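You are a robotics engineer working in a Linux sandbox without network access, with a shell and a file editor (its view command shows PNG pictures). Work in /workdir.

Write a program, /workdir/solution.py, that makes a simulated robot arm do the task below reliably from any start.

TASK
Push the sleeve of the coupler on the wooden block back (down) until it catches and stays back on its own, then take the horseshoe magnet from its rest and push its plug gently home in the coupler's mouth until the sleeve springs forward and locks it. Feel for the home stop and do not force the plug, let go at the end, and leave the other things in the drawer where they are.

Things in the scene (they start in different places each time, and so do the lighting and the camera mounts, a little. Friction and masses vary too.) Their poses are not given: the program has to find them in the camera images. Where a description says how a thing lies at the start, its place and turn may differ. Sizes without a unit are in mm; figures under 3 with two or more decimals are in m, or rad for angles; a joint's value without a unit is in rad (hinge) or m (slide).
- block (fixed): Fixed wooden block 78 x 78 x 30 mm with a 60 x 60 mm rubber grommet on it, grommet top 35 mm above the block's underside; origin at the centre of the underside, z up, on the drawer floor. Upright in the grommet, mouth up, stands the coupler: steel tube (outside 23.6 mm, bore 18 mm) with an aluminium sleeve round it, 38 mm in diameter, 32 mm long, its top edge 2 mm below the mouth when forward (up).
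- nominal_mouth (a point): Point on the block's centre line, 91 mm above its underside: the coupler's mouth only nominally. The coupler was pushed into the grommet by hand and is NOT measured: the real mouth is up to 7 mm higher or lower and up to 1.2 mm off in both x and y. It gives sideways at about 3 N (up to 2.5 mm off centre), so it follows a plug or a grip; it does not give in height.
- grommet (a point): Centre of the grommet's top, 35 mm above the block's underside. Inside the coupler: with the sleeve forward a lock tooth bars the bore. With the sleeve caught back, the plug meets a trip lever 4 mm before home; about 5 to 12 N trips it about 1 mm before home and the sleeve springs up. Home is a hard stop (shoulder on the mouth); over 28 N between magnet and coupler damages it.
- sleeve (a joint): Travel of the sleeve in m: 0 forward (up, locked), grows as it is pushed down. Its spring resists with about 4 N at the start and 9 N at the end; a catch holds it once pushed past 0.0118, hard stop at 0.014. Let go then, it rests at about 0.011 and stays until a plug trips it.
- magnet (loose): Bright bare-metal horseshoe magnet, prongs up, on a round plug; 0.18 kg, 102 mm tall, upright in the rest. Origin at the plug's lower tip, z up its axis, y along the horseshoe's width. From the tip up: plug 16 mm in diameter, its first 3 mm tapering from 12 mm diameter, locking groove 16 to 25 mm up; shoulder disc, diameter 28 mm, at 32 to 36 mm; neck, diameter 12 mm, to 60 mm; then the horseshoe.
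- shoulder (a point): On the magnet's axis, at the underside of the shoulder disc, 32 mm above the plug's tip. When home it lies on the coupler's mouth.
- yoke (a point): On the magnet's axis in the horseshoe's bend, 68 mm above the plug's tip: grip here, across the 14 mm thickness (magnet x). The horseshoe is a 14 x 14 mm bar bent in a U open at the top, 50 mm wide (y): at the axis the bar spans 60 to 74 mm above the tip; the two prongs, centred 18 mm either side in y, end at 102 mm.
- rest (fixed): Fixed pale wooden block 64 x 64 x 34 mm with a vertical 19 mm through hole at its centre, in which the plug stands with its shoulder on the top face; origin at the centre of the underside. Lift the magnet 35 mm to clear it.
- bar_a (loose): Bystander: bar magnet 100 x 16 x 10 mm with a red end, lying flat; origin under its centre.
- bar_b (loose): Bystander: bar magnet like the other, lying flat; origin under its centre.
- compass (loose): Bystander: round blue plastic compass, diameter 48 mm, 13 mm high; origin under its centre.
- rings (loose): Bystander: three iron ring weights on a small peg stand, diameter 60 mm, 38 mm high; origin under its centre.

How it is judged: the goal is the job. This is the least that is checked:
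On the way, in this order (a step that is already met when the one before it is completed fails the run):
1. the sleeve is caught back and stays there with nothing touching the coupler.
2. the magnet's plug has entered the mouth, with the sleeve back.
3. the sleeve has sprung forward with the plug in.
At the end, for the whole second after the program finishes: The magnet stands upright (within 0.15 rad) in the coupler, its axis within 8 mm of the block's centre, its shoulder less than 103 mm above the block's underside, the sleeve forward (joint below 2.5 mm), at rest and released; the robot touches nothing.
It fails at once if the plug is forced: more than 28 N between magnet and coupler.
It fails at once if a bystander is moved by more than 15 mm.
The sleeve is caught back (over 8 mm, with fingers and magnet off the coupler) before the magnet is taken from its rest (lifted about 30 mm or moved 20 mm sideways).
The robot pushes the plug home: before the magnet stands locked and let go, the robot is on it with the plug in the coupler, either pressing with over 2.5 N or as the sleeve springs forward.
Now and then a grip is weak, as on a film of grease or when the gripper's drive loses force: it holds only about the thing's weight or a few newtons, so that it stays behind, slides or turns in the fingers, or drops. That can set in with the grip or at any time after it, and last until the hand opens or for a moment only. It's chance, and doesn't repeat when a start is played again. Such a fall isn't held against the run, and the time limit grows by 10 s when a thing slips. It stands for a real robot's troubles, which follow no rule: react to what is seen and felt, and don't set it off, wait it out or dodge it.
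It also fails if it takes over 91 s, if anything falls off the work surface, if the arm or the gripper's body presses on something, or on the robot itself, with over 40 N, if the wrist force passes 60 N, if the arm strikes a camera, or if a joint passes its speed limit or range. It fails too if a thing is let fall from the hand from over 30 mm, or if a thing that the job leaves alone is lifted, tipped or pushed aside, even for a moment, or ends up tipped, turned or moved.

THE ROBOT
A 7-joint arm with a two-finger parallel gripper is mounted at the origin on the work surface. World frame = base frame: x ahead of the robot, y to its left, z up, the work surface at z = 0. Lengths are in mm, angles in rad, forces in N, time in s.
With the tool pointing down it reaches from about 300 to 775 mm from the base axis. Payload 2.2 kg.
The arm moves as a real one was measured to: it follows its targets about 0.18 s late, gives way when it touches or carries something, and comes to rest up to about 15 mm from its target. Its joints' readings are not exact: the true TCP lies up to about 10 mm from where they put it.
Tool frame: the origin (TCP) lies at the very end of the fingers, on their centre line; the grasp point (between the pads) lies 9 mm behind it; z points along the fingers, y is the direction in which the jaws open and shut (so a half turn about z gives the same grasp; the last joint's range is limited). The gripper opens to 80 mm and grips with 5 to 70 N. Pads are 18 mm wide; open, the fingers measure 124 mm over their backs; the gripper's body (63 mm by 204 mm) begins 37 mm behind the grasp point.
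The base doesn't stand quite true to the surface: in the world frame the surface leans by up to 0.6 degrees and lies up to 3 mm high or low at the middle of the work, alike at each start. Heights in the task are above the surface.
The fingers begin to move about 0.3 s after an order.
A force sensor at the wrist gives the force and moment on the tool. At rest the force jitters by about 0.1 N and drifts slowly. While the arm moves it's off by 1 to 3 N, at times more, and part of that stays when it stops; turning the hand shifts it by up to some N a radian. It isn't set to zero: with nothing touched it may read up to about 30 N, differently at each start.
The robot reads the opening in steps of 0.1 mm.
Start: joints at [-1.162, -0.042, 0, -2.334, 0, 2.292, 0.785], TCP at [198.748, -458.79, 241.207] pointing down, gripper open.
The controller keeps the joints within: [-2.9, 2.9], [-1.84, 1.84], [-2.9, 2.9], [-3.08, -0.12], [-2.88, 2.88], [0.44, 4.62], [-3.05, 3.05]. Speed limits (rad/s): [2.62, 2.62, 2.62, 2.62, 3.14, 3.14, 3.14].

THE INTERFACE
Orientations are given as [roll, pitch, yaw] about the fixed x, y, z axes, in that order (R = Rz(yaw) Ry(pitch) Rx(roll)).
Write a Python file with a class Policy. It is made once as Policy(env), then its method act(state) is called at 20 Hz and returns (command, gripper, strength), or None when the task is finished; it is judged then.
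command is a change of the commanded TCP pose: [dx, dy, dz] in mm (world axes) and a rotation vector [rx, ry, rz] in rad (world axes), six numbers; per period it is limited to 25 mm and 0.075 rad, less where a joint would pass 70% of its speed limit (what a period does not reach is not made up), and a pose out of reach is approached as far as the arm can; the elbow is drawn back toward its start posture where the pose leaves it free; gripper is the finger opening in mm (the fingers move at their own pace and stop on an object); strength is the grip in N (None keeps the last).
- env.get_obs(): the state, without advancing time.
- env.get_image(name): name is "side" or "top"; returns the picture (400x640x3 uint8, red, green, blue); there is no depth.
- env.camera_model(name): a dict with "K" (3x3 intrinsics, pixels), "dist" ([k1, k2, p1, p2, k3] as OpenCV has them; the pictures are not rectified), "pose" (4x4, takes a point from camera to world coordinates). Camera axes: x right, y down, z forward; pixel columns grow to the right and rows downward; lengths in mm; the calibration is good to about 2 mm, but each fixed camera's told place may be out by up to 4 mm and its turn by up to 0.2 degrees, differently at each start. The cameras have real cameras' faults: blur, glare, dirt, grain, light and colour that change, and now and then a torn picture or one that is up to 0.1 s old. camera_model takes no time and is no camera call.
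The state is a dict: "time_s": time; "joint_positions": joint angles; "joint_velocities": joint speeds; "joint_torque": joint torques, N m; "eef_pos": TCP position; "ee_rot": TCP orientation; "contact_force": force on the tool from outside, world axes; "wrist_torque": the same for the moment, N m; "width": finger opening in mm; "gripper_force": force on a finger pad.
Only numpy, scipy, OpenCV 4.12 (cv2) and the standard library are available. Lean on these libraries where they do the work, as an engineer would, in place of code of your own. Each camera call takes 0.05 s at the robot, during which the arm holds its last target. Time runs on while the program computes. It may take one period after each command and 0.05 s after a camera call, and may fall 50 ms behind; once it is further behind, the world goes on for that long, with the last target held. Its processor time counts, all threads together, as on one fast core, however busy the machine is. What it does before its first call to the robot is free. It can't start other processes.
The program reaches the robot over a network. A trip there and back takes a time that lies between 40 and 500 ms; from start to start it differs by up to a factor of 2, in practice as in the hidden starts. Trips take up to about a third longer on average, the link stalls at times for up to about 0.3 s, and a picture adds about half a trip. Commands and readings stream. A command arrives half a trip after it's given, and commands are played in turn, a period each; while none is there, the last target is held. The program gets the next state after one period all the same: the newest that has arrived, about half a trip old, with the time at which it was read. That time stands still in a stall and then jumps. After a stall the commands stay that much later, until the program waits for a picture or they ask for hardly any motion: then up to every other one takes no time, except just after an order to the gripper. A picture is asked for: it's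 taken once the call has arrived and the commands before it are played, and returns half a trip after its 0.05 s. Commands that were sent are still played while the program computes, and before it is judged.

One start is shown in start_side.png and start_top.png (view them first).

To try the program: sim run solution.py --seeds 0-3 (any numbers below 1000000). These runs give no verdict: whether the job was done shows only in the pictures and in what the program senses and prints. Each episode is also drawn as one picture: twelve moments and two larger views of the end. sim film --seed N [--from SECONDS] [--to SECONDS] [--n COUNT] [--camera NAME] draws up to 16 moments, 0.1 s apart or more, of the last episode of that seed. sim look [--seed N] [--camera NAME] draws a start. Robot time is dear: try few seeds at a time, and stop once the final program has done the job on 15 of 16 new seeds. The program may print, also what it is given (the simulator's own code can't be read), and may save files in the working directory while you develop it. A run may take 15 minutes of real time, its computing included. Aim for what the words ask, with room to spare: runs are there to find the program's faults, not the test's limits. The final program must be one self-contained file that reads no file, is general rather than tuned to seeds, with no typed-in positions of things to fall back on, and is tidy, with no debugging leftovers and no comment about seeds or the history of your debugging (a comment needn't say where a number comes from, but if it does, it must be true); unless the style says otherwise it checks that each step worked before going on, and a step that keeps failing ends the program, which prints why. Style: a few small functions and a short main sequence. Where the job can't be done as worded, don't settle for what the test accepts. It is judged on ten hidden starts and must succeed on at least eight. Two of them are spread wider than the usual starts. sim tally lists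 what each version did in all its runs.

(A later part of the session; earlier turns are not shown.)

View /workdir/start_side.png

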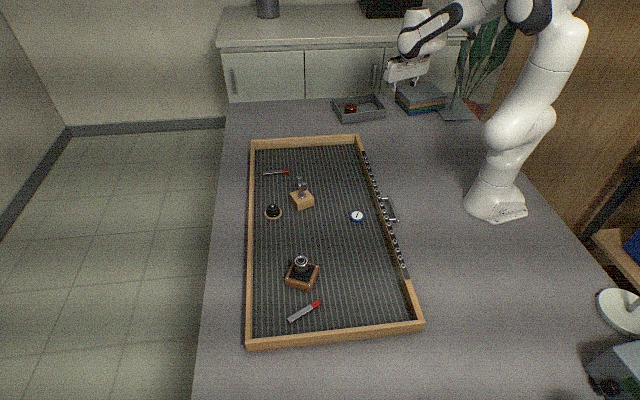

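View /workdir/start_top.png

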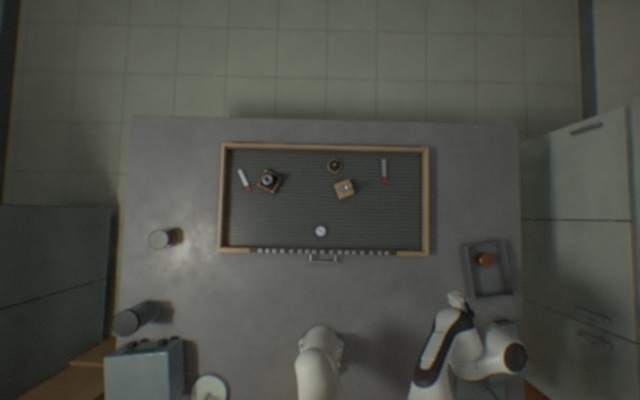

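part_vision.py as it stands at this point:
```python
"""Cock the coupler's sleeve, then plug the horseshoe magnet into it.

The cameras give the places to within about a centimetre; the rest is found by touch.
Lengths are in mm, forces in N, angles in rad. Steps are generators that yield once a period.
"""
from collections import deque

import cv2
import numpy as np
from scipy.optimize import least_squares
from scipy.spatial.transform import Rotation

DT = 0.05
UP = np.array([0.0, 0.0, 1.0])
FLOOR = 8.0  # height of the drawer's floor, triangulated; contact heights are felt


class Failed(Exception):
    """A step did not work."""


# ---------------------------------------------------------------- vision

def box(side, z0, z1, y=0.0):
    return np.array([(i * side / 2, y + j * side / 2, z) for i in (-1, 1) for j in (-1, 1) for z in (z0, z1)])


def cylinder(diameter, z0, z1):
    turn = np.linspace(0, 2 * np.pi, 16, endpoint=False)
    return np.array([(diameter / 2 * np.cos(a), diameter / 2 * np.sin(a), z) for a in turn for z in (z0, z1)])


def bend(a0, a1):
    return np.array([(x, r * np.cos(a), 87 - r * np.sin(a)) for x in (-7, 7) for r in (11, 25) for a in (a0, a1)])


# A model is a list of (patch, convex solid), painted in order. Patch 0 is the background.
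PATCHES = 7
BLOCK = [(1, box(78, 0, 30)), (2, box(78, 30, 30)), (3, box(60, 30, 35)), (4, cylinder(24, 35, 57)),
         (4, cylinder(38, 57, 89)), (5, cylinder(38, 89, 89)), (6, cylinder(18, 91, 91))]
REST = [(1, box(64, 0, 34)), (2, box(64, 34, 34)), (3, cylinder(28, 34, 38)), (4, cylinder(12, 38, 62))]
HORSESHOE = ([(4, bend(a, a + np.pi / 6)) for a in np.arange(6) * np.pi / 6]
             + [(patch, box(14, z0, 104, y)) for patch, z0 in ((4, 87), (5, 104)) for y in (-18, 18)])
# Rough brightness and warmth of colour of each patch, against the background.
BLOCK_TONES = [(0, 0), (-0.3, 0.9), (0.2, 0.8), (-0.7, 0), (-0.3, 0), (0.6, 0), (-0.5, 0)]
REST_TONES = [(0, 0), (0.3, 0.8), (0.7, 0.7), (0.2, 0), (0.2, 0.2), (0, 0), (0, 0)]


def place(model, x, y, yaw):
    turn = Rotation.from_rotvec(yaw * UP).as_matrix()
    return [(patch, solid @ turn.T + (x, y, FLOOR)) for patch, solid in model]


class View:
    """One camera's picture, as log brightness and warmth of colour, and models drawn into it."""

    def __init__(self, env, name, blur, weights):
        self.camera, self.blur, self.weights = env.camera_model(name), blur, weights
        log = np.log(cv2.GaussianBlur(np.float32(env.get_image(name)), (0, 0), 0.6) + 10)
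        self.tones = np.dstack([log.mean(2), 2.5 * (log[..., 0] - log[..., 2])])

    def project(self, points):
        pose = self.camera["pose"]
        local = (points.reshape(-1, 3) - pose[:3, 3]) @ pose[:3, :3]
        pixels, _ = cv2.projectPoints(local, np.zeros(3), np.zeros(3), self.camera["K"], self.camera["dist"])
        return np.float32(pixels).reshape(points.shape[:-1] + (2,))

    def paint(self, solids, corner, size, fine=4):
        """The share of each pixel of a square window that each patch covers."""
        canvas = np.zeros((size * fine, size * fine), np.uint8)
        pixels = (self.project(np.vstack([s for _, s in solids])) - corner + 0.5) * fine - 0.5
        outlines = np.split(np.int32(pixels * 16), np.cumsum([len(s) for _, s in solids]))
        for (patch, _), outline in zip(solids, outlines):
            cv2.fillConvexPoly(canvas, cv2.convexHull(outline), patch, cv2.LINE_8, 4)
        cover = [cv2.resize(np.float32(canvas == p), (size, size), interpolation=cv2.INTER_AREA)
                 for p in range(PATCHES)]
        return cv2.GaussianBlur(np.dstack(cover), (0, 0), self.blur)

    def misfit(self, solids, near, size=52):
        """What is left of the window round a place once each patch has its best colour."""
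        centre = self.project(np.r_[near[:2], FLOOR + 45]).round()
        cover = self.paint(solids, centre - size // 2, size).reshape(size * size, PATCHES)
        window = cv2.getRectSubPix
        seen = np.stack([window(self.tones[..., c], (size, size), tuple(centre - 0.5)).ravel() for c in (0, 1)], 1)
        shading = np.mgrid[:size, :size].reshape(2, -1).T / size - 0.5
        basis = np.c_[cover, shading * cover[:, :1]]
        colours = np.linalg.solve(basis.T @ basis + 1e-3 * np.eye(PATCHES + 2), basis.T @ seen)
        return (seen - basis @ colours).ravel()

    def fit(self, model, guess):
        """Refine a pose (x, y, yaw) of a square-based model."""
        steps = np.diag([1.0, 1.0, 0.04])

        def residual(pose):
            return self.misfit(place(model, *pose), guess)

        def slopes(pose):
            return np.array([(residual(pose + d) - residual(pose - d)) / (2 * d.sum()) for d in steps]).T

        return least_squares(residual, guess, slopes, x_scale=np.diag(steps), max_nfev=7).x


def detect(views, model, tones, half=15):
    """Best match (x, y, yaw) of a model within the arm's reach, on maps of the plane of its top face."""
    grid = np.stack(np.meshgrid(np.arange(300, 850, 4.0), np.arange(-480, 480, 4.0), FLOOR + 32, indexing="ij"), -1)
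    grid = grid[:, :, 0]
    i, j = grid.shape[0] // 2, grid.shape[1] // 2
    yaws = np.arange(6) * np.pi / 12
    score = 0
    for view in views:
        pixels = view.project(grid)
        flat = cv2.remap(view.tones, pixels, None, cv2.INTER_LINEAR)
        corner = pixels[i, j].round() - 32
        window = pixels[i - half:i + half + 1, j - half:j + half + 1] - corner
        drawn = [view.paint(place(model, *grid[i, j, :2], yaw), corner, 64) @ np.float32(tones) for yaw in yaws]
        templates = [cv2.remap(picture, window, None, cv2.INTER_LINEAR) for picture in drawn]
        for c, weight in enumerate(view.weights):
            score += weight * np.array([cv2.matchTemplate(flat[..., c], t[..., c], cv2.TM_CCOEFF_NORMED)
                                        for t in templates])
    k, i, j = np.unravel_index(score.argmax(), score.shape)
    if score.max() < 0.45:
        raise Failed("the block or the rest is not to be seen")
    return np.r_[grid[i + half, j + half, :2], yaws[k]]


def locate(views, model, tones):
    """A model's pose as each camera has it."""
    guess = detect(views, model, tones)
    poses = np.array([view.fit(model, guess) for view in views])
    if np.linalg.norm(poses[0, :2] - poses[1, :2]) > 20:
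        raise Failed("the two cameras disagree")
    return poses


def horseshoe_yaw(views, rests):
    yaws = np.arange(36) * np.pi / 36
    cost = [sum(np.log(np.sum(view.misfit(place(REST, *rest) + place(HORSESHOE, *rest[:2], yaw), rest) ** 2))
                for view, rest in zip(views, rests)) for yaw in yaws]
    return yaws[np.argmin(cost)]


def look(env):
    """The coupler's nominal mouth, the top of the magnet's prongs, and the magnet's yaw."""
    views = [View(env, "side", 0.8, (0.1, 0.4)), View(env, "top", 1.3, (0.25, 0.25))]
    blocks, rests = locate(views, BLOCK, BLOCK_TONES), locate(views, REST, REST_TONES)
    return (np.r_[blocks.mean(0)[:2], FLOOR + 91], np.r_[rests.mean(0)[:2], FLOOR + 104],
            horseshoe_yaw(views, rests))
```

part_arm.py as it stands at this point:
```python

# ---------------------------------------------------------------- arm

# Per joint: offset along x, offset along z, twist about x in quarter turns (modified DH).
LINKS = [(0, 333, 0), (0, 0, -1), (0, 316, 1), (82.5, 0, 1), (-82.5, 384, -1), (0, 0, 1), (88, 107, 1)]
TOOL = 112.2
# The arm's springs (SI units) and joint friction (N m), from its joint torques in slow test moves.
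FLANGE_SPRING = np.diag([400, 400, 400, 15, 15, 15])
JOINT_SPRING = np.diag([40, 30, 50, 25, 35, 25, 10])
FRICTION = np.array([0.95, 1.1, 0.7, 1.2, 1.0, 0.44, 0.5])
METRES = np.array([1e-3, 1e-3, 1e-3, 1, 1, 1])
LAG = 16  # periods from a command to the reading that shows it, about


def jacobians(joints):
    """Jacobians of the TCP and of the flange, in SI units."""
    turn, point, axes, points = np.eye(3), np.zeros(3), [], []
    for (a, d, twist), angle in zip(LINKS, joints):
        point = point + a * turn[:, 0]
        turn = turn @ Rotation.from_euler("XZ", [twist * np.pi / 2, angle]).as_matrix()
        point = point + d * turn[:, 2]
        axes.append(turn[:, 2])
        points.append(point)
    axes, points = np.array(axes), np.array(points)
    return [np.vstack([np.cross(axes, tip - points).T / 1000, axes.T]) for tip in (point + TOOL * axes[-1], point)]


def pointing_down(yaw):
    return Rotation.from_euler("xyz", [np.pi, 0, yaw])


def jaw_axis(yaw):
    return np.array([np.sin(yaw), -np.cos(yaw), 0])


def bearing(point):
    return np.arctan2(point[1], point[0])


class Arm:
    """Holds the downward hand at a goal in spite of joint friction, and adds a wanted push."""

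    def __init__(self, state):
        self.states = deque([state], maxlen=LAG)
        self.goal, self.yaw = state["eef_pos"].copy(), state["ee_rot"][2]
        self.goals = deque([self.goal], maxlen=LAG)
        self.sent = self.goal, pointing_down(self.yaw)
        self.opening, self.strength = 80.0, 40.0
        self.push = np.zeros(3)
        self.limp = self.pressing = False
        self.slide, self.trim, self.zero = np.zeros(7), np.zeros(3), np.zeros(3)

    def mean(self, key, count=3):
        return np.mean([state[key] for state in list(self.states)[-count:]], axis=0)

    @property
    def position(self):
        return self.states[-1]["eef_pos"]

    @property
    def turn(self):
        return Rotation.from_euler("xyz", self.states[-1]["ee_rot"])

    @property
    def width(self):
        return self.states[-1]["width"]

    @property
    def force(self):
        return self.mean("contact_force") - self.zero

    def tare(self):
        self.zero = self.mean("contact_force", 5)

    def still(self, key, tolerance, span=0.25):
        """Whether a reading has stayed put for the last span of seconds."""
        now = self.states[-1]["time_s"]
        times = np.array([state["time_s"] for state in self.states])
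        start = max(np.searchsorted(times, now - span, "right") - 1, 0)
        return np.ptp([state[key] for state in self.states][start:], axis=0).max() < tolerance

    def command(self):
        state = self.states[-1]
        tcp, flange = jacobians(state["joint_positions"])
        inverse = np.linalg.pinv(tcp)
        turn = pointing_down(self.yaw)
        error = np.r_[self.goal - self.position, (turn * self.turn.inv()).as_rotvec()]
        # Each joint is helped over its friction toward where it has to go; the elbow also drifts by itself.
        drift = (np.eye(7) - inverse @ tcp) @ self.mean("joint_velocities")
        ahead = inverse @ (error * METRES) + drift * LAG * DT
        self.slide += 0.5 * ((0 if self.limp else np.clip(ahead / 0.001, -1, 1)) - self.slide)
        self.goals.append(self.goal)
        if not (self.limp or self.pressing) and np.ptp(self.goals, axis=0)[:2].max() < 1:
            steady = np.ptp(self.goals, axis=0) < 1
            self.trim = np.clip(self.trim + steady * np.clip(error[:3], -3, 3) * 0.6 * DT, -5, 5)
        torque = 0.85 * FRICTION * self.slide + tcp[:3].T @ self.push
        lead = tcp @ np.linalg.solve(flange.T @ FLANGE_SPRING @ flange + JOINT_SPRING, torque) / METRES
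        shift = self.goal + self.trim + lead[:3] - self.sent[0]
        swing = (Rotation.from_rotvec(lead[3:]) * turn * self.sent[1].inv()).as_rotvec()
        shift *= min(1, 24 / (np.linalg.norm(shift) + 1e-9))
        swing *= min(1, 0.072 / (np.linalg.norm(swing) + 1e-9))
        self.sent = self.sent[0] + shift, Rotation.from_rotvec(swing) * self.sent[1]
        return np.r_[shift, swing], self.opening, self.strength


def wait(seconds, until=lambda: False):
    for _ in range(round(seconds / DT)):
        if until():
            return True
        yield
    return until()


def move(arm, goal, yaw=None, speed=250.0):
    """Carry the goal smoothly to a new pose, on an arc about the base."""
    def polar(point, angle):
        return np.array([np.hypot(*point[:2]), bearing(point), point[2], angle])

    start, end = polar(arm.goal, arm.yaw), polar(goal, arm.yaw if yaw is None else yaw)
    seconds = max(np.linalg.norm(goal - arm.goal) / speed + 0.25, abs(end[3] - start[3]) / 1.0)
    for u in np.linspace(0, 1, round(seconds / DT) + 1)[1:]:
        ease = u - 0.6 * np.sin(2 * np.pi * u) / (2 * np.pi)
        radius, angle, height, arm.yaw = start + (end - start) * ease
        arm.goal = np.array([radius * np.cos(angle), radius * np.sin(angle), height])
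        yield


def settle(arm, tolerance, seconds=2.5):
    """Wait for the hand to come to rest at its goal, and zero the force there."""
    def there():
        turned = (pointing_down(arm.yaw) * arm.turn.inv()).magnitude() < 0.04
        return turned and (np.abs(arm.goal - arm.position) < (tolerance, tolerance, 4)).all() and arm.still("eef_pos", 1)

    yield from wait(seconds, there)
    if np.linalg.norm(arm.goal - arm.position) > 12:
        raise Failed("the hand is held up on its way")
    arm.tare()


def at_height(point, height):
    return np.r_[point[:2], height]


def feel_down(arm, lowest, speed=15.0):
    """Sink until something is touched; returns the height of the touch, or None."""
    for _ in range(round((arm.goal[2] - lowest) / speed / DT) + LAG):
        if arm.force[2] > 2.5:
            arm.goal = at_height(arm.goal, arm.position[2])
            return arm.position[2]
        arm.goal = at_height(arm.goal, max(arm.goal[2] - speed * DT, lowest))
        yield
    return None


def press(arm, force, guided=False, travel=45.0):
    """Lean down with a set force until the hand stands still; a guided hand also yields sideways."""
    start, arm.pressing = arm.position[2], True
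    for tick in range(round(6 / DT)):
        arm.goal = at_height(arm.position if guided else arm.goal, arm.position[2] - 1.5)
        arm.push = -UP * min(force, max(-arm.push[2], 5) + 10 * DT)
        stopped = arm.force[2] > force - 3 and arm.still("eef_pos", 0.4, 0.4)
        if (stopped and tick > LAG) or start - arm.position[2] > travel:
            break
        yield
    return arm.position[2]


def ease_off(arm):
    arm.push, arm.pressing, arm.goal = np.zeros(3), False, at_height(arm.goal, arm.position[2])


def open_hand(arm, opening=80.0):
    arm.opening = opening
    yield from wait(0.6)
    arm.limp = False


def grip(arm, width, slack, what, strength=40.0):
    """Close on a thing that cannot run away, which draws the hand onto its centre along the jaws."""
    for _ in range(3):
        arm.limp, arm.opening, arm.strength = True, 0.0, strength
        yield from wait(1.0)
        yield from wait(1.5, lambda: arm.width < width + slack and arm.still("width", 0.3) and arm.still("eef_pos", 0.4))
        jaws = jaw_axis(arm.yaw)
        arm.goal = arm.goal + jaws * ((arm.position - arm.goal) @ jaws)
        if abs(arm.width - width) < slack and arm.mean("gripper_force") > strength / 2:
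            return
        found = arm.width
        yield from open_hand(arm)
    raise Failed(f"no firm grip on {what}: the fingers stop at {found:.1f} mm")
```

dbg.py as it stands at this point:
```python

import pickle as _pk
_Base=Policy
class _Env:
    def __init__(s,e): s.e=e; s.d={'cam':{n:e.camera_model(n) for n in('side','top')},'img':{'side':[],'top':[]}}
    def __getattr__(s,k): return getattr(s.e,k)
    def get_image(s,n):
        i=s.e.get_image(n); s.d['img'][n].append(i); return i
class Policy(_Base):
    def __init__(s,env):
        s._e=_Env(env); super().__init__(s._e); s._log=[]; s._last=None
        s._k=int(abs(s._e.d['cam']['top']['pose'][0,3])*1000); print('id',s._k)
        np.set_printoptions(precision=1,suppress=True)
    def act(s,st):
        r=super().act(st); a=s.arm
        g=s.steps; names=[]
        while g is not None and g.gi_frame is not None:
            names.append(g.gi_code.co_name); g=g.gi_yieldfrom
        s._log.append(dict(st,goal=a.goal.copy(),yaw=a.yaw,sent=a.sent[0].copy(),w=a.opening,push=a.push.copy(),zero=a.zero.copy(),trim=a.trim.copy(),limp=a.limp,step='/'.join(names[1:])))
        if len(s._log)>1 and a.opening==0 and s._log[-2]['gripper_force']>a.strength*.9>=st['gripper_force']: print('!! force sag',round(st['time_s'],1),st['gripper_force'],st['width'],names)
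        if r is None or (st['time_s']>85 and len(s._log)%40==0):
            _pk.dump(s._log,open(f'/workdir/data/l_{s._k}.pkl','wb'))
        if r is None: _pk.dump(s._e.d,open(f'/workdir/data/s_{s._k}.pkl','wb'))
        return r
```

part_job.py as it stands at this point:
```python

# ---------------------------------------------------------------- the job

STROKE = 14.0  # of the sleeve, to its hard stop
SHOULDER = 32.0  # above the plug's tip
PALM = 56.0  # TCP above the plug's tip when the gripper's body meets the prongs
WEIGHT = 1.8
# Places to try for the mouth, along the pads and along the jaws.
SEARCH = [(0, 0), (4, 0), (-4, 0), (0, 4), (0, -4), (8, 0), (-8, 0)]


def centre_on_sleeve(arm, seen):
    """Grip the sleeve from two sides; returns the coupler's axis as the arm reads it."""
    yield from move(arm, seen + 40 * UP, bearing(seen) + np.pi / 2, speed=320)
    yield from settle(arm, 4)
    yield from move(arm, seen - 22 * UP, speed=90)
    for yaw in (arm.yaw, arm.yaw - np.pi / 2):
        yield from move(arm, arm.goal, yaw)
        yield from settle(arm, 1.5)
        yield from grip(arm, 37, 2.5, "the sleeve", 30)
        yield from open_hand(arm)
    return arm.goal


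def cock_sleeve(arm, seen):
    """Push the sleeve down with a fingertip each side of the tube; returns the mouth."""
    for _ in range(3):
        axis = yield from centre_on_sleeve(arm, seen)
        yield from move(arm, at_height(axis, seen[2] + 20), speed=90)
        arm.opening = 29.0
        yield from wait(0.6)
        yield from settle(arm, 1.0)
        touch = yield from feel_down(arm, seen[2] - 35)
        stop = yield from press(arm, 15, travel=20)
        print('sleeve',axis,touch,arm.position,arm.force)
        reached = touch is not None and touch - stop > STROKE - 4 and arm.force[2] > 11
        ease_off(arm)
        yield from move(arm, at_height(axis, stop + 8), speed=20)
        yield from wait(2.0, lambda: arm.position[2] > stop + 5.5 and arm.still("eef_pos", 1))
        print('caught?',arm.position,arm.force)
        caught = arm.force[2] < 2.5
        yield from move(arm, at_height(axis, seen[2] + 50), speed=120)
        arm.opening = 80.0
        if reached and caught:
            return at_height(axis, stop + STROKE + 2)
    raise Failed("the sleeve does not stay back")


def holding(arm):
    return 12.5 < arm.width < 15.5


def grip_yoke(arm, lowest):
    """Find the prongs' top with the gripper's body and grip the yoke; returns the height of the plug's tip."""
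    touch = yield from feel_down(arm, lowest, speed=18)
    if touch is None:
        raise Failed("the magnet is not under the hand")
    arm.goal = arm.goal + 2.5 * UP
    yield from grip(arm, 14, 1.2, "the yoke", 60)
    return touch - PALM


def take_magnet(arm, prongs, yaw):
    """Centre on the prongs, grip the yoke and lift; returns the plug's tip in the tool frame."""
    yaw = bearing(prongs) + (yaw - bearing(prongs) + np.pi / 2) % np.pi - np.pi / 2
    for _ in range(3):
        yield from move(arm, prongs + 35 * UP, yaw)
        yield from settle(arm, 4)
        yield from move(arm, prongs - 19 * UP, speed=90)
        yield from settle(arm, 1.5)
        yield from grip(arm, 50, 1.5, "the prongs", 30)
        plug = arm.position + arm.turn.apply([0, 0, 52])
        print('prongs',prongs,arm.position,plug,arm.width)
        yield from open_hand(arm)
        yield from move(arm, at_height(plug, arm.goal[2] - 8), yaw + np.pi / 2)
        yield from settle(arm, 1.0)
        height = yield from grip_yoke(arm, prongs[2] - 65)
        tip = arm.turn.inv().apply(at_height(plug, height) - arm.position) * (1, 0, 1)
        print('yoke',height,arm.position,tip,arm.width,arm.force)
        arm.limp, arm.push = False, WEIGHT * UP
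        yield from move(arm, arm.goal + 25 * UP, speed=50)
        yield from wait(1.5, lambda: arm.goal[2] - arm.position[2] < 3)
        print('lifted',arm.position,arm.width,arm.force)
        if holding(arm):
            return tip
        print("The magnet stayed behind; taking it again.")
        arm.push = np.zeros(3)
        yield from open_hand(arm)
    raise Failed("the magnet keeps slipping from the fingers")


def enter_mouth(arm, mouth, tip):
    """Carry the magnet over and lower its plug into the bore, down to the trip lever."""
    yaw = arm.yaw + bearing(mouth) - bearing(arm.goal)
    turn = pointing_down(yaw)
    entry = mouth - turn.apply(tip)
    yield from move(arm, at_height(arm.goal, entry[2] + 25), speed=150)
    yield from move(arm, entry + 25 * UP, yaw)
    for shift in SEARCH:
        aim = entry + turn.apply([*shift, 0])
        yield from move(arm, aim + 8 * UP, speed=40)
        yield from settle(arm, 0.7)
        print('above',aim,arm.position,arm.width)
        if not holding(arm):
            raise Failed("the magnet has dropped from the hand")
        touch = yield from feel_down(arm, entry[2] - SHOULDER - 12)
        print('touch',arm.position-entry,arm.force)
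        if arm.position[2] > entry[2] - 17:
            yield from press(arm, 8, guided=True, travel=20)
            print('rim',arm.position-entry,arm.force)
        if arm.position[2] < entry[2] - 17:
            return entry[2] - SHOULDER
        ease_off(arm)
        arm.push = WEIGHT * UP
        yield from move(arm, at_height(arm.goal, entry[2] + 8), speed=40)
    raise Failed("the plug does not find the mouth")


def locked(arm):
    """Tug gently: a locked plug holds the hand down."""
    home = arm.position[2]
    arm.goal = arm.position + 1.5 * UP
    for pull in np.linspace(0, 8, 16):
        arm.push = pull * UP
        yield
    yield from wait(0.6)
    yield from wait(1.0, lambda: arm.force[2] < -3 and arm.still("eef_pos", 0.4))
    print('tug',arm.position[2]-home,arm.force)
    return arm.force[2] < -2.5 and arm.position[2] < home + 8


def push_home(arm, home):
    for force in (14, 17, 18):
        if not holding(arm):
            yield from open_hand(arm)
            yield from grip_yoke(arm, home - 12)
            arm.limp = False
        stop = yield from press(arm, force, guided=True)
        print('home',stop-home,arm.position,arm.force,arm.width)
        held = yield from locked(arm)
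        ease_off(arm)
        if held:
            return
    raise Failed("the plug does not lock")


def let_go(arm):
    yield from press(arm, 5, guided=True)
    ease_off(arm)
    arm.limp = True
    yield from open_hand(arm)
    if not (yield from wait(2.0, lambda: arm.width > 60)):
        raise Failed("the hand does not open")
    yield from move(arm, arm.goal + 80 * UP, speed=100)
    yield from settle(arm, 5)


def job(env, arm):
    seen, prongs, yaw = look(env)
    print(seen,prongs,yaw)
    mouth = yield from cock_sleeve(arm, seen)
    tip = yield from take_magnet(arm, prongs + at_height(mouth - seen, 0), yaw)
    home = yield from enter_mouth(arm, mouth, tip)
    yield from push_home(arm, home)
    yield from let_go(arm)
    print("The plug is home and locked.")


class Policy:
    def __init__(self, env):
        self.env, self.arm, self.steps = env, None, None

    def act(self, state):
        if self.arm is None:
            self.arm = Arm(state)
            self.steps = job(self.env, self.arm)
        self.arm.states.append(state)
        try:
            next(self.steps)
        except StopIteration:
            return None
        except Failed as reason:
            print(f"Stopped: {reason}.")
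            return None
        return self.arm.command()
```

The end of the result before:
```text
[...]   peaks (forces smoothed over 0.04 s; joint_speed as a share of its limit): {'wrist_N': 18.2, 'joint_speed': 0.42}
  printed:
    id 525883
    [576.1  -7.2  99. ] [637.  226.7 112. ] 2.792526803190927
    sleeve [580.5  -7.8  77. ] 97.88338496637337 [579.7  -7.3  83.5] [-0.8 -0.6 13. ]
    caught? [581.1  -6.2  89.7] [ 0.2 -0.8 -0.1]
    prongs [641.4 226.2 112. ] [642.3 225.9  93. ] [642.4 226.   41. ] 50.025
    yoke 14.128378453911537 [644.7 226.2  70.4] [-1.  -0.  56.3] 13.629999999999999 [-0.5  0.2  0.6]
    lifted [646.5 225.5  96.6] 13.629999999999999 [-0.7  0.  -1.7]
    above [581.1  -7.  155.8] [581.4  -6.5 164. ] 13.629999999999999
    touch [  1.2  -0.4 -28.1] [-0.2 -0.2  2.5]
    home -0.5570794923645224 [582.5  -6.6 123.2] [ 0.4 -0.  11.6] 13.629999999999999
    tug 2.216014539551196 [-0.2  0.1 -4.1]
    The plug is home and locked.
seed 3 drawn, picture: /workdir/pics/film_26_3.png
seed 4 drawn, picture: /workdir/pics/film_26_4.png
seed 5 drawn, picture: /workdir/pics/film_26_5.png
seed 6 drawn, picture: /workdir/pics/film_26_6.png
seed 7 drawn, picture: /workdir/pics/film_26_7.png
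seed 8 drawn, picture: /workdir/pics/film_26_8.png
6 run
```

```bash
cd /workdir; python3 - <<'E'
s=open('part_vision.py').read()
s=s.replace("FLOOR = 8.0  # height of the drawer's floor, triangulated; contact heights are felt","FLOOR = 10.0  # rough height of the drawer's floor; the heights that matter are felt")
s=s.replace('''    """A step did not work."""
''','''    """A step did not work."""


class Slipped(Exception):
    """The magnet has left the fingers."""
''')
s=s.replace('''        window = cv2.getRectSubPix
        seen = np.stack([window(self.tones[..., c], (size, size), tuple(centre - 0.5)).ravel() for c in (0, 1)], 1)
''','''        seen = np.stack([cv2.getRectSubPix(tone, (size, size), tuple(centre - 0.5)).ravel() for tone in self.tones], 1)
''')
s=s.replace("self.tones = np.dstack([log.mean(2), 2.5 * (log[..., 0] - log[..., 2])])","self.tones = [log.mean(2), 2.5 * (log[..., 0] - log[..., 2])]")
s=s.replace('''        flat = cv2.remap(view.tones, pixels, None, cv2.INTER_LINEAR)
''','')
s=s.replace('''            score += weight * np.array([cv2.matchTemplate(flat[..., c], t[..., c], cv2.TM_CCOEFF_NORMED)
                                        for t in templates])
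''','''            flat = cv2.remap(view.tones[c], pixels, None, cv2.INTER_LINEAR)
            score += weight * np.array([cv2.matchTemplate(flat, t[..., c], cv2.TM_CCOEFF_NORMED) for t in templates])
''')
s=s.replace("> 20:","> 18:")
s=s[:s.index("def look")]+'''def look(env):
    """The coupler's nominal mouth, the top of the magnet's prongs, and the magnet's yaw."""
    for _ in range(4):
        views = [View(env, "side", 0.8, (0.1, 0.4)), View(env, "top", 1.3, (0.25, 0.25))]
        try:
            blocks, rests = locate(views, BLOCK, BLOCK_TONES), locate(views, REST, REST_TONES)
        except Failed as reason:
            trouble = reason
            continue
        return at_height(blocks.mean(0), FLOOR + 91), at_height(rests.mean(0), FLOOR + 104), horseshoe_yaw(views, rests)
    raise trouble

'''
s=s.replace('''

# ---------------------------------------------------------------- vision
''','''

def at_height(point, height):
    return np.r_[point[:2], height]


# ---------------------------------------------------------------- vision
''').replace("np.r_[near[:2], FLOOR + 45]","at_height(near, FLOOR + 45)")
open('part_vision.py','w').write(s)

s=open('part_arm.py').read()
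s=s.replace('''def at_height(point, height):
    return np.r_[point[:2], height]


''','')
s=s.replace('''        self.push = np.zeros(3)
        self.limp = self.pressing = False
''','''        self.push = 0.0  # upward
        self.limp = self.pressing = self.carrying = False
''')
s=s.replace("tcp[:3].T @ self.push","tcp[2] * (self.push + WEIGHT * self.carrying)")
s=s.replace("arm.push = -UP * min(force, max(-arm.push[2], 5) + 10 * DT)","arm.push = -min(force, max(-arm.push, 5) + 10 * DT)")
s=s.replace("= np.zeros(3), False, at_height","= 0.0, False, at_height")
s=s.replace("LAG = 16","WEIGHT = 1.8  # of the magnet\nLAG = 16")
s=s.replace('''    arm.opening = opening
''','''    arm.opening, arm.carrying = 80.0, False
''').replace("def open_hand(arm, opening=80.0)","def open_hand(arm)")
s=s.replace('''    def tare(self):''','''    @property
    def firm(self):
        return self.mean("gripper_force") > 0.6 * self.strength

    def tare(self):''').replace('''arm.mean("gripper_force") > strength / 2''','arm.firm')
open('part_arm.py','w').write(s)
s=open('dbg.py').read().replace("push=a.push.copy()","push=a.push")
open('dbg.py','w').write(s)
E
cat > part_job.py <<'E'

# ---------------------------------------------------------------- the job

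STROKE = 14.0  # of the sleeve, to its hard stop
SHOULDER = 32.0  # above the plug's tip
PALM = 56.0  # TCP above the plug's tip when the gripper's body meets the prongs
# Places to try for the mouth, along the pads and along the jaws.
SEARCH = [(0, 0), (4, 0), (-4, 0), (0, 4), (0, -4), (8, 0), (-8, 0)]


def centre_on_sleeve(arm, seen):
    """Grip the sleeve from two sides; returns the coupler's axis as the arm reads it."""
    yield from move(arm, seen + 45 * UP, bearing(seen) + np.pi / 2, speed=320)
    yield from settle(arm, 4)
    yield from move(arm, seen - 22 * UP, speed=90)
    for yaw in (arm.yaw, arm.yaw - np.pi / 2):
        yield from move(arm, arm.goal, yaw)
        yield from settle(arm, 1.5)
        yield from grip(arm, 37, 2.5, "the sleeve", 30)
        yield from open_hand(arm)
    return arm.goal


def push_sleeve(arm, seen):
    """Push the sleeve down with a fingertip each side of the tube; returns the mouth if it stays back."""
    yield from move(arm, at_height(arm.goal, seen[2] + 21), speed=90)
    arm.opening = 29.0
    yield from wait(0.6)
    yield from settle(arm, 1.0)
    touch = yield from feel_down(arm, seen[2] - 25)
    if touch is None:
        return None
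    stop = yield from press(arm, 15, travel=20)
    print('#sleeve',arm.goal,touch,arm.position,arm.force)
    ease_off(arm)
    yield from move(arm, at_height(arm.goal, stop + 8), speed=20)
    yield from wait(2.0, lambda: arm.position[2] > stop + 5.5 and arm.still("eef_pos", 1))
    print('#caught?',arm.position,arm.force)
    # A sleeve that had not caught would follow the fingers up and still press on them.
    caught = touch - stop > STROKE - 4 and arm.force[2] < 2.5
    return at_height(arm.goal, stop + STROKE + 2) if caught else None


def cock_sleeve(arm, seen):
    for _ in range(3):
        seen = at_height((yield from centre_on_sleeve(arm, seen)), seen[2])
        mouth = yield from push_sleeve(arm, seen)
        yield from move(arm, seen + 50 * UP, speed=120)
        arm.opening = 80.0
        if mouth is not None:
            return mouth
    raise Failed("the sleeve does not stay back")


def grip_yoke(arm, lowest):
    """Find the prongs' top with the gripper's body and grip the yoke; returns the height of the plug's tip."""
    touch = yield from feel_down(arm, lowest)
    if touch is None:
        raise Failed("the magnet is not under the hand")
    arm.goal = arm.goal + 2.5 * UP
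    yield from grip(arm, 14, 1.2, "the yoke", 60)
    arm.limp, arm.carrying = False, True
    return touch - PALM


def centre_on_prongs(arm, prongs, yaw):
    """Grip across the prongs, then turn the open hand to the yoke; returns the magnet's axis."""
    yaw = bearing(prongs) + (yaw - bearing(prongs) + np.pi / 2) % np.pi - np.pi / 2
    yield from move(arm, prongs + 35 * UP, yaw)
    yield from settle(arm, 4)
    yield from move(arm, prongs - 19 * UP, speed=90)
    yield from settle(arm, 1.5)
    yield from grip(arm, 50, 1.5, "the prongs", 30)
    shoulder = arm.position + arm.turn.apply([0, 0, 52])
    print('#prongs',prongs,arm.position,arm.width)
    yield from open_hand(arm)
    yield from move(arm, at_height(shoulder, arm.goal[2] - 8), yaw + np.pi / 2)
    yield from settle(arm, 1.0)
    return shoulder


def take_magnet(arm, prongs, yaw):
    """Grip the magnet and ease it part way out of its rest; returns the plug's tip in the tool frame."""
    axis = yield from centre_on_prongs(arm, prongs, yaw)
    for _ in range(3):
        height = yield from grip_yoke(arm, prongs[2] - 65)
        tip = arm.turn.inv().apply(at_height(axis, height) - arm.position) * (1, 0, 1)
        print('#yoke',height,arm.position,tip,arm.width,arm.force)
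        yield from move(arm, arm.goal + 25 * UP, speed=50)
        yield from wait(1.5, lambda: arm.goal[2] - arm.position[2] < 3)
        print('#lifted',arm.position,arm.width,arm.force)
        if arm.firm:
            return tip
        print("The grip has gone weak; setting the magnet down to grip again.")
        yield from feel_down(arm, height + PALM - 5, speed=25)
        yield from rise_open(arm, 8)
    raise Failed("the grip on the magnet stays weak")


def rise_open(arm, height):
    yield from open_hand(arm)
    yield from move(arm, at_height(arm.goal, arm.position[2] + height), speed=100)
    yield from settle(arm, 2)


def enter_mouth(arm, entry, yaw):
    """Carry the magnet to where its tip is at the mouth, and lower the plug into the bore."""
    yield from move(arm, at_height(arm.goal, entry[2] + 25), speed=150)
    yield from move(arm, entry + 25 * UP, yaw)
    for shift in SEARCH:
        yield from move(arm, entry + pointing_down(yaw).apply([*shift, -10]), speed=40)
        yield from settle(arm, 1.0)
        print('#above',entry,arm.position,arm.width)
        touch = yield from feel_down(arm, entry[2] - SHOULDER - 10)
        print('#touch',arm.position-entry,arm.force)
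        if touch is not None:
            if touch > entry[2] - 7:
                yield from press(arm, 9, guided=True, travel=10)
                print('#rim',arm.position-entry,arm.force)
                ease_off(arm)
            if arm.position[2] < entry[2] - 7:
                return
        yield from move(arm, at_height(arm.goal, entry[2] + 10), speed=40)
    raise Failed("the plug does not find the mouth")


def bring_magnet(arm, mouth, prongs, yaw):
    """Take the magnet from its rest into the bore; returns the height at which the plug will be home."""
    for _ in range(3):
        try:
            tip = yield from take_magnet(arm, prongs, yaw)
            turned = arm.yaw + bearing(mouth) - bearing(prongs)
            entry = mouth - pointing_down(turned).apply(tip)
            yield from enter_mouth(arm, entry, turned)
            break
        except Slipped:
            where = arm.position
            print("The magnet has slipped from the fingers.")
            print('#at',where)
            ease_off(arm)
            yield from rise_open(arm, 10)
            if np.linalg.norm((where - mouth)[:2]) < 10:
                break
            if np.linalg.norm((where - prongs)[:2]) > 15:
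                raise Failed("the magnet fell on the way, and cannot be stood up again")
    else:
        raise Failed("the magnet keeps slipping")
    return mouth[2] - SHOULDER + PALM


def locked(arm):
    """Tug gently: a locked plug holds the hand down once its play is taken up."""
    home = arm.position[2]
    arm.goal = arm.position + 1.5 * UP
    for arm.push in np.linspace(0, 7, 16):
        yield
    yield from wait(0.6)
    yield from wait(1.0, lambda: arm.force[2] < -4 and arm.still("eef_pos", 0.4))
    print('#tug',arm.position[2]-home,arm.force)
    held = arm.force[2] < -3.5 and arm.position[2] < home + 8
    ease_off(arm)
    return held


def push_home(arm, home):
    """Press the plug to its stop and test the lock; grips afresh for each further try."""
    for force in (15, 17, 18):
        try:
            if not arm.carrying:
                yield from grip_yoke(arm, home - 12)
            yield from feel_down(arm, home - 12)
            stop = yield from press(arm, force, guided=True, travel=15)
            print('#home',stop-home,arm.position,arm.force,arm.width)
            if (yield from locked(arm)):
                yield from press(arm, 6, guided=True, travel=8)
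                ease_off(arm)
                return
            yield from feel_down(arm, home - 5)
        except Slipped:
            ease_off(arm)
        print("The lock is not confirmed; gripping again.")
        yield from rise_open(arm, 10)
    raise Failed("the plug does not lock")


def let_go(arm):
    arm.limp = True
    yield from open_hand(arm)
    if not (yield from wait(2.0, lambda: arm.width > 60)):
        raise Failed("the hand does not open")
    yield from move(arm, arm.goal + 80 * UP, speed=100)
    yield from settle(arm, 5)


def job(env, arm):
    seen, prongs, yaw = look(env)
    print('#seen',seen,prongs,yaw)
    mouth = yield from cock_sleeve(arm, seen)
    prongs = prongs + at_height(mouth - seen, 0)  # arm and cameras differ by about as much at the rest
    home = yield from bring_magnet(arm, mouth, prongs, yaw)
    yield from push_home(arm, home)
    yield from let_go(arm)
    print("The plug is home and locked.")


class Policy:
    def __init__(self, env):
        self.env, self.arm, self.steps = env, None, None

    def act(self, state):
        if self.arm is None:
            self.arm = Arm(state)
            self.steps = job(self.env, self.arm)
        self.arm.states.append(state)
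        try:
            if self.arm.carrying and self.arm.width < 11:
                self.arm.carrying = False
                self.steps.throw(Slipped())
            else:
                next(self.steps)
        except StopIteration:
            return None
        except Failed as reason:
            print(f"Stopped: {reason}.")
            return None
        return self.arm.command()
E
cat part_vision.py part_arm.py part_job.py dbg.py > t.py; sim run t.py --seeds 9-16 | grep -v drawn
```

```text
seed 9: ran (74.1 s, 0.17 s of it while the program computed)
  peaks (forces smoothed over 0.04 s; joint_speed as a share of its limit): {'wrist_N': 19.18, 'joint_speed': 0.43}
  printed:
    id 504479
    #seen [484.9 146.7 101. ] [ 500.9 -241.6  114. ] 2.9670597283903604
    #sleeve [485.8 143.5  89. ] 104.89299275977177 [485.2 143.3  90.5] [-1.9 -0.7 16.4]
    #caught? [485.7 145.4  97.8] [-0.1 -0.1 -0.1]
    #prongs [ 501.9 -244.8  114. ] [ 501.5 -245.8   94. ] 50.75
    #yoke 15.223687791278664 [ 502.9 -246.7   71.5] [ 1.3 -0.  56.2] 13.485000000000001 [0.2 0.2 0.7]
    #lifted [ 503.6 -247.    96.4] 13.485000000000001 [-0.6 -0.3 -2.1]
    #above [486.6 142.3 162.7] [487.1 141.4 171.8] 13.485000000000001
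    #touch [ 1.3  0.7 -0.1] [-0.5 -0.1  2.7]
    #rim [ 2.   1.1 -0.4] [ 0.5 -0.   7.8]
    #above [486.6 142.3 162.7] [485.4 146.  172.4] 13.485000000000001
    #touch [-2.3  3.7 -0.2] [-0.6 -0.   2.8]
    #rim [-1.2  4.3 -0.6] [0.4 0.3 8.9]
    #above [486.6 142.3 162.7] [487.7 138.9 173. ] 13.485000000000001
    #touch [ 2.4 -2.9  0. ] [-0.1 -0.1  2.6]
    #rim [ 3.3 -2.6 -0.4] [ 0.1 -0.1  9.2]
    #above [486.6 142.3 162.7] [489.9 144.8 172.8] 13.485000000000001
    #touch [ 4.4  2.9 -0. ] [-0.4  0.4  2.5]
    #rim [ 5.1  3.1 -0.4] [-0.1  0.1  9.4]
    #above [486.6 142.3 162.7] [484.2 140.2 172.4] 13.485000000000001
    #touch [-3.3 -2.3 -0.1] [-0.4  0.1  2.5]
    #rim [-2.4 -2.  -0.4] [0.3 0.3 8.6]
    #above [486.6 142.3 162.7] [481.5 149.6 172.9] 13.485000000000001
    #touch [ -3.5   7.  -28.1] [-0.5  0.3  2.9]
    #home -0.2800524235543378 [482.3 149.1 130.2] [-0.7  0.3 12.8] 13.485000000000001
    #tug 4.13411407925534 [-0.5 -0.2 -4. ]
    The plug is home and locked.
seed 10: ran (60.88 s, 0.17 s of it while the program computed)
  peaks (forces smoothed over 0.04 s; joint_speed as a share of its limit): {'wrist_N': 17.54, 'joint_speed': 0.42}
  printed:
    id 532087
    #seen [ 630.3 -108.8  101. ] [581.2 193.7 114. ] 0.3490658503988659
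    #sleeve [ 632.4 -115.8   91. ] 107.14765017482111 [ 631.8 -116.3   92.5] [-0.6 -0.  14.1]
    #caught? [ 632.8 -115.7   99.3] [-0.1  0.1 -0. ]
    #prongs [583.3 186.8 114. ] [583.6 185.3  94.1] 49.735
    #yoke 13.779631411878768 [586.9 184.3  70. ] [ 2.  -0.  56.1] 13.629999999999999 [-0.  -0.5  0.4]
    !! force sag 34.9 35.85281367490097 13.775 ['job', 'bring_magnet', 'take_magnet', 'move']
    #lifted [589.  187.1  95.3] 13.775 [-0.1 -0.3 -1.8]
    The grip has gone weak; setting the magnet down to grip again.
    #yoke 14.018313378238716 [587.2 185.7  70.1] [ 0.4 -0.  56.1] 13.629999999999999 [-0.1 -0.1  0.8]
    #lifted [588.  185.9  95.5] 13.629999999999999 [-0.5  0.  -2.2]
    #above [ 632.3 -116.2  164.6] [ 631.4 -115.3  173.8] 13.629999999999999
    #touch [  0.9  -0.3 -27.5] [0.1 0.1 2.8]
    #home -0.03983405501682569 [ 632.8 -116.2  132.5] [-0.3  0.2 12. ] 13.629999999999999
    #tug 2.7115934788928655 [ 0.  -0.1 -5.2]
    The plug is home and locked.
seed 11: ran (54.21 s, 0.27 s of it while the program computed)
  peaks (forces smoothed over 0.04 s; joint_speed as a share of its limit): {'wrist_N': 19.22, 'joint_speed': 0.42}
  printed:
    id 503408
    #seen [495.7 -58.4 101. ] [497.  308.3 114. ] 2.9670597283903604
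    #sleeve [498.4 -59.8  82.3] 98.27407002585053 [498.7 -59.3  83.8] [-1.9  1.  18. ]
    #caught? [498.5 -59.5  90.3] [-0.  -0.1 -0. ]
    #prongs [499.7 306.9 114. ] [500.6 306.7  93.9] 49.88
    #yoke 12.485354761806306 [503.7 306.4  68.8] [-0.5 -0.  56.3] 13.629999999999999 [ 1.2  0.2 -1.9]
    #lifted [506.  307.3  94. ] 13.629999999999999 [ 0.2 -0.6 -2.6]
    #above [498.8 -59.5 156.1] [498.5 -58.5 165.8] 13.629999999999999
    #touch [  1.3  -0.1 -27.9] [-0.1 -0.3  2.7]
    #home -0.024519442869276986 [499.8 -59.4 123.8] [-0.1 -0.3 12. ] 13.629999999999999
    #tug 4.156602533948089 [-0.3  0.1 -4.8]
    The plug is home and locked.
seed 12: ran (58.35 s, 0.2 s of it while the program computed)
  peaks (forces smoothed over 0.04 s; joint_speed as a share of its limit): {'wrist_N': 19.35, 'joint_speed': 0.43}
  printed:
    id 514958
    #seen [486.1  43.  101. ] [ 476.1 -172.7  114. ] 2.443460952792061
    #sleeve [488.   40.6  81.4] 97.33418056740099 [487.7  40.4  82.9] [-2.6 -1.2 19.1]
    #caught? [488.3  40.3  89.8] [ 0.1  0.2 -0.1]
    #prongs [ 478.1 -175.1  114. ] [ 478.1 -174.9   93.5] 50.025
    #yoke 14.504438802012501 [ 481.5 -176.1   70.6] [-1.1 -0.  56.1] 13.485000000000001 [-0.1  0.5  1. ]
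    #lifted [ 483.4 -177.9   95.8] 13.485000000000001 [-1.   0.2 -1.4]
    #above [488.3  41.7 155. ] [488.4  40.5 164.9] 13.485000000000001
    #touch [1.6 0.5 0. ] [-0.3  0.   2.7]
    #rim [  2.8   1.9 -10.2] [0.6 0.6 0.2]
    #home -0.08351154170001962 [491.9  43.8 122.8] [-0.1  0.3 12.2] 13.485000000000001
    #tug 2.2615781410267175 [ 0.1 -0.2 -4.7]
    The plug is home and locked.
seed 13: ran (58.1 s, 0.24 s of it while the program computed)
  peaks (forces smoothed over 0.04 s; joint_speed as a share of its limit): {'wrist_N': 16.52, 'joint_speed': 0.42}
  printed:
    id 530461
    #seen [538.5 203.3 101. ] [ 627.4 -119.9  114. ] 2.2689280275926285
    #sleeve [540.3 200.4  84.1] 99.9963118466067 [539.8 199.8  85.6] [-0.1  0.2 12.7]
    #caught? [540.5 200.5  92.1] [-0.1  0.  -0.2]
    #prongs [ 629.2 -122.8  114. ] [ 628.9 -122.    93.5] 50.025
    #yoke 15.645436446488517 [ 631.7 -122.5   72. ] [-1.8 -0.  56.3] 13.485000000000001 [-0.   0.5  0.3]
    #lifted [ 632.2 -123.6   97. ] 13.485000000000001 [-0.6  0.6 -2.5]
    #above [540.9 202.1 157.9] [541.4 201.2 167.5] 13.485000000000001
    #touch [  1.4   0.6 -28.2] [-0.2  0.1  3. ]
    #home -0.37329810359952376 [541.9 202.6 125.2] [ 0.2  0.5 12.5] 13.485000000000001
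    #tug 2.553634546787748 [-0.   0.5 -4.6]
    The plug is home and locked.
seed 14: ran (53.36 s, 0.46 s of it while the program computed)
  peaks (forces smoothed over 0.04 s; joint_speed as a share of its limit): {'wrist_N': 15.93, 'joint_speed': 0.42}
  printed:
    id 526856
    #seen [637.1 219.4 101. ] [ 659.7 -115.   114. ] 0.2617993877991494
    #sleeve [641.2 215.   89.3] 105.40851299113179 [641.  214.6  90.8] [-0.1 -0.1 13.7]
    #caught? [642.  215.4  96.5] [ 0.2 -0.1 -0.1]
    #prongs [ 663.8 -119.4  114. ] [ 663.6 -120.    93.4] 49.88
    #yoke 16.254079361381514 [ 665.  -122.    73.1] [ 2.7 -0.  56.9] 13.629999999999999 [-0.  -0.3  0.1]
    #lifted [ 665.5 -121.4   97.7] 13.629999999999999 [-0.9 -0.7 -2. ]
    #above [643.1 213.  163.7] [644.  212.  172.8] 13.629999999999999
    #touch [  1.    0.5 -28.3] [-0.3 -0.1  2.5]
    #home 0.11072929336293669 [643.8 212.9 130.9] [-0.   0.1 12.2] 13.629999999999999
    #tug 2.7266249227746187 [-0.5 -0.4 -4.6]
    The plug is home and locked.
seed 15: ran (54.79 s, 0.22 s of it while the program computed)
  peaks (forces smoothed over 0.04 s; joint_speed as a share of its limit): {'wrist_N': 18.36, 'joint_speed': 0.43}
  printed:
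    id 501700
    #seen [ 492.  -221.5  101. ] [479.4   2.4 114. ] 2.9670597283903604
    #sleeve [ 495.3 -227.4   93. ] 108.92159209015517 [ 495.  -227.4   94.5] [-0.8  0.2 14.4]
    #caught? [ 495.5 -227.4  101.2] [-0.1 -0.2  0.2]
    #prongs [482.7  -3.5 114. ] [482.5  -4.2  95.2] 50.315
    #yoke 13.447003092177567 [485.4  -4.7  69.5] [ 0. -0. 56.] 13.629999999999999 [-0.4 -0.2  1.1]
    #lifted [487.9  -5.9  94.6] 13.629999999999999 [-1.1 -0.2 -1.7]
    #above [ 495.3 -227.4  166.5] [ 496.2 -226.9  176.6] 13.629999999999999
    #touch [  0.6  -0.5 -27.8] [-0.1  0.1  3.1]
    #home -0.20269455223544242 [ 496.3 -227.3  134.3] [ 0.  -0.1 12.1] 13.629999999999999
    #tug 4.2910344155606595 [ 0.  -0.1 -6.5]
    The plug is home and locked.
seed 16: ran (55.34 s, 0.22 s of it while the program computed)
  peaks (forces smoothed over 0.04 s; joint_speed as a share of its limit): {'wrist_N': 16.32, 'joint_speed': 0.42}
  printed:
    id 506354
    #seen [653.7 201.2 101. ] [648.4 -56.  114. ] 3.0543261909900767
    #sleeve [658.  199.1  88.9] 105.1164861179951 [658.3 199.6  90.4] [-0.9 -0.1 16.5]
    #caught? [658.4 199.7  97.6] [ 0.1 -0.  -0.2]
    #prongs [652.7 -58.  114. ] [652.4 -56.9  95.6] 49.88
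    #yoke 15.67113148916684 [654.8 -57.5  71.9] [ 1.1 -0.  56.2] 13.629999999999999 [-0.6 -0.3  1. ]
    #lifted [655.5 -57.9  96.9] 13.629999999999999 [-1.3 -0.2 -1.5]
    #above [658.3 198.1 162.6] [658.9 197.5 171.5] 13.629999999999999
    #touch [  1.  -0. -28.] [-0.2  0.1  2.5]
    #home -0.29309996385450177 [658.8 198.  130.1] [ 0.3  0.2 12.5] 13.629999999999999
    #tug 4.417686743777523 [-0.9  0.1 -4.1]
    The plug is home and locked.
8 run
```

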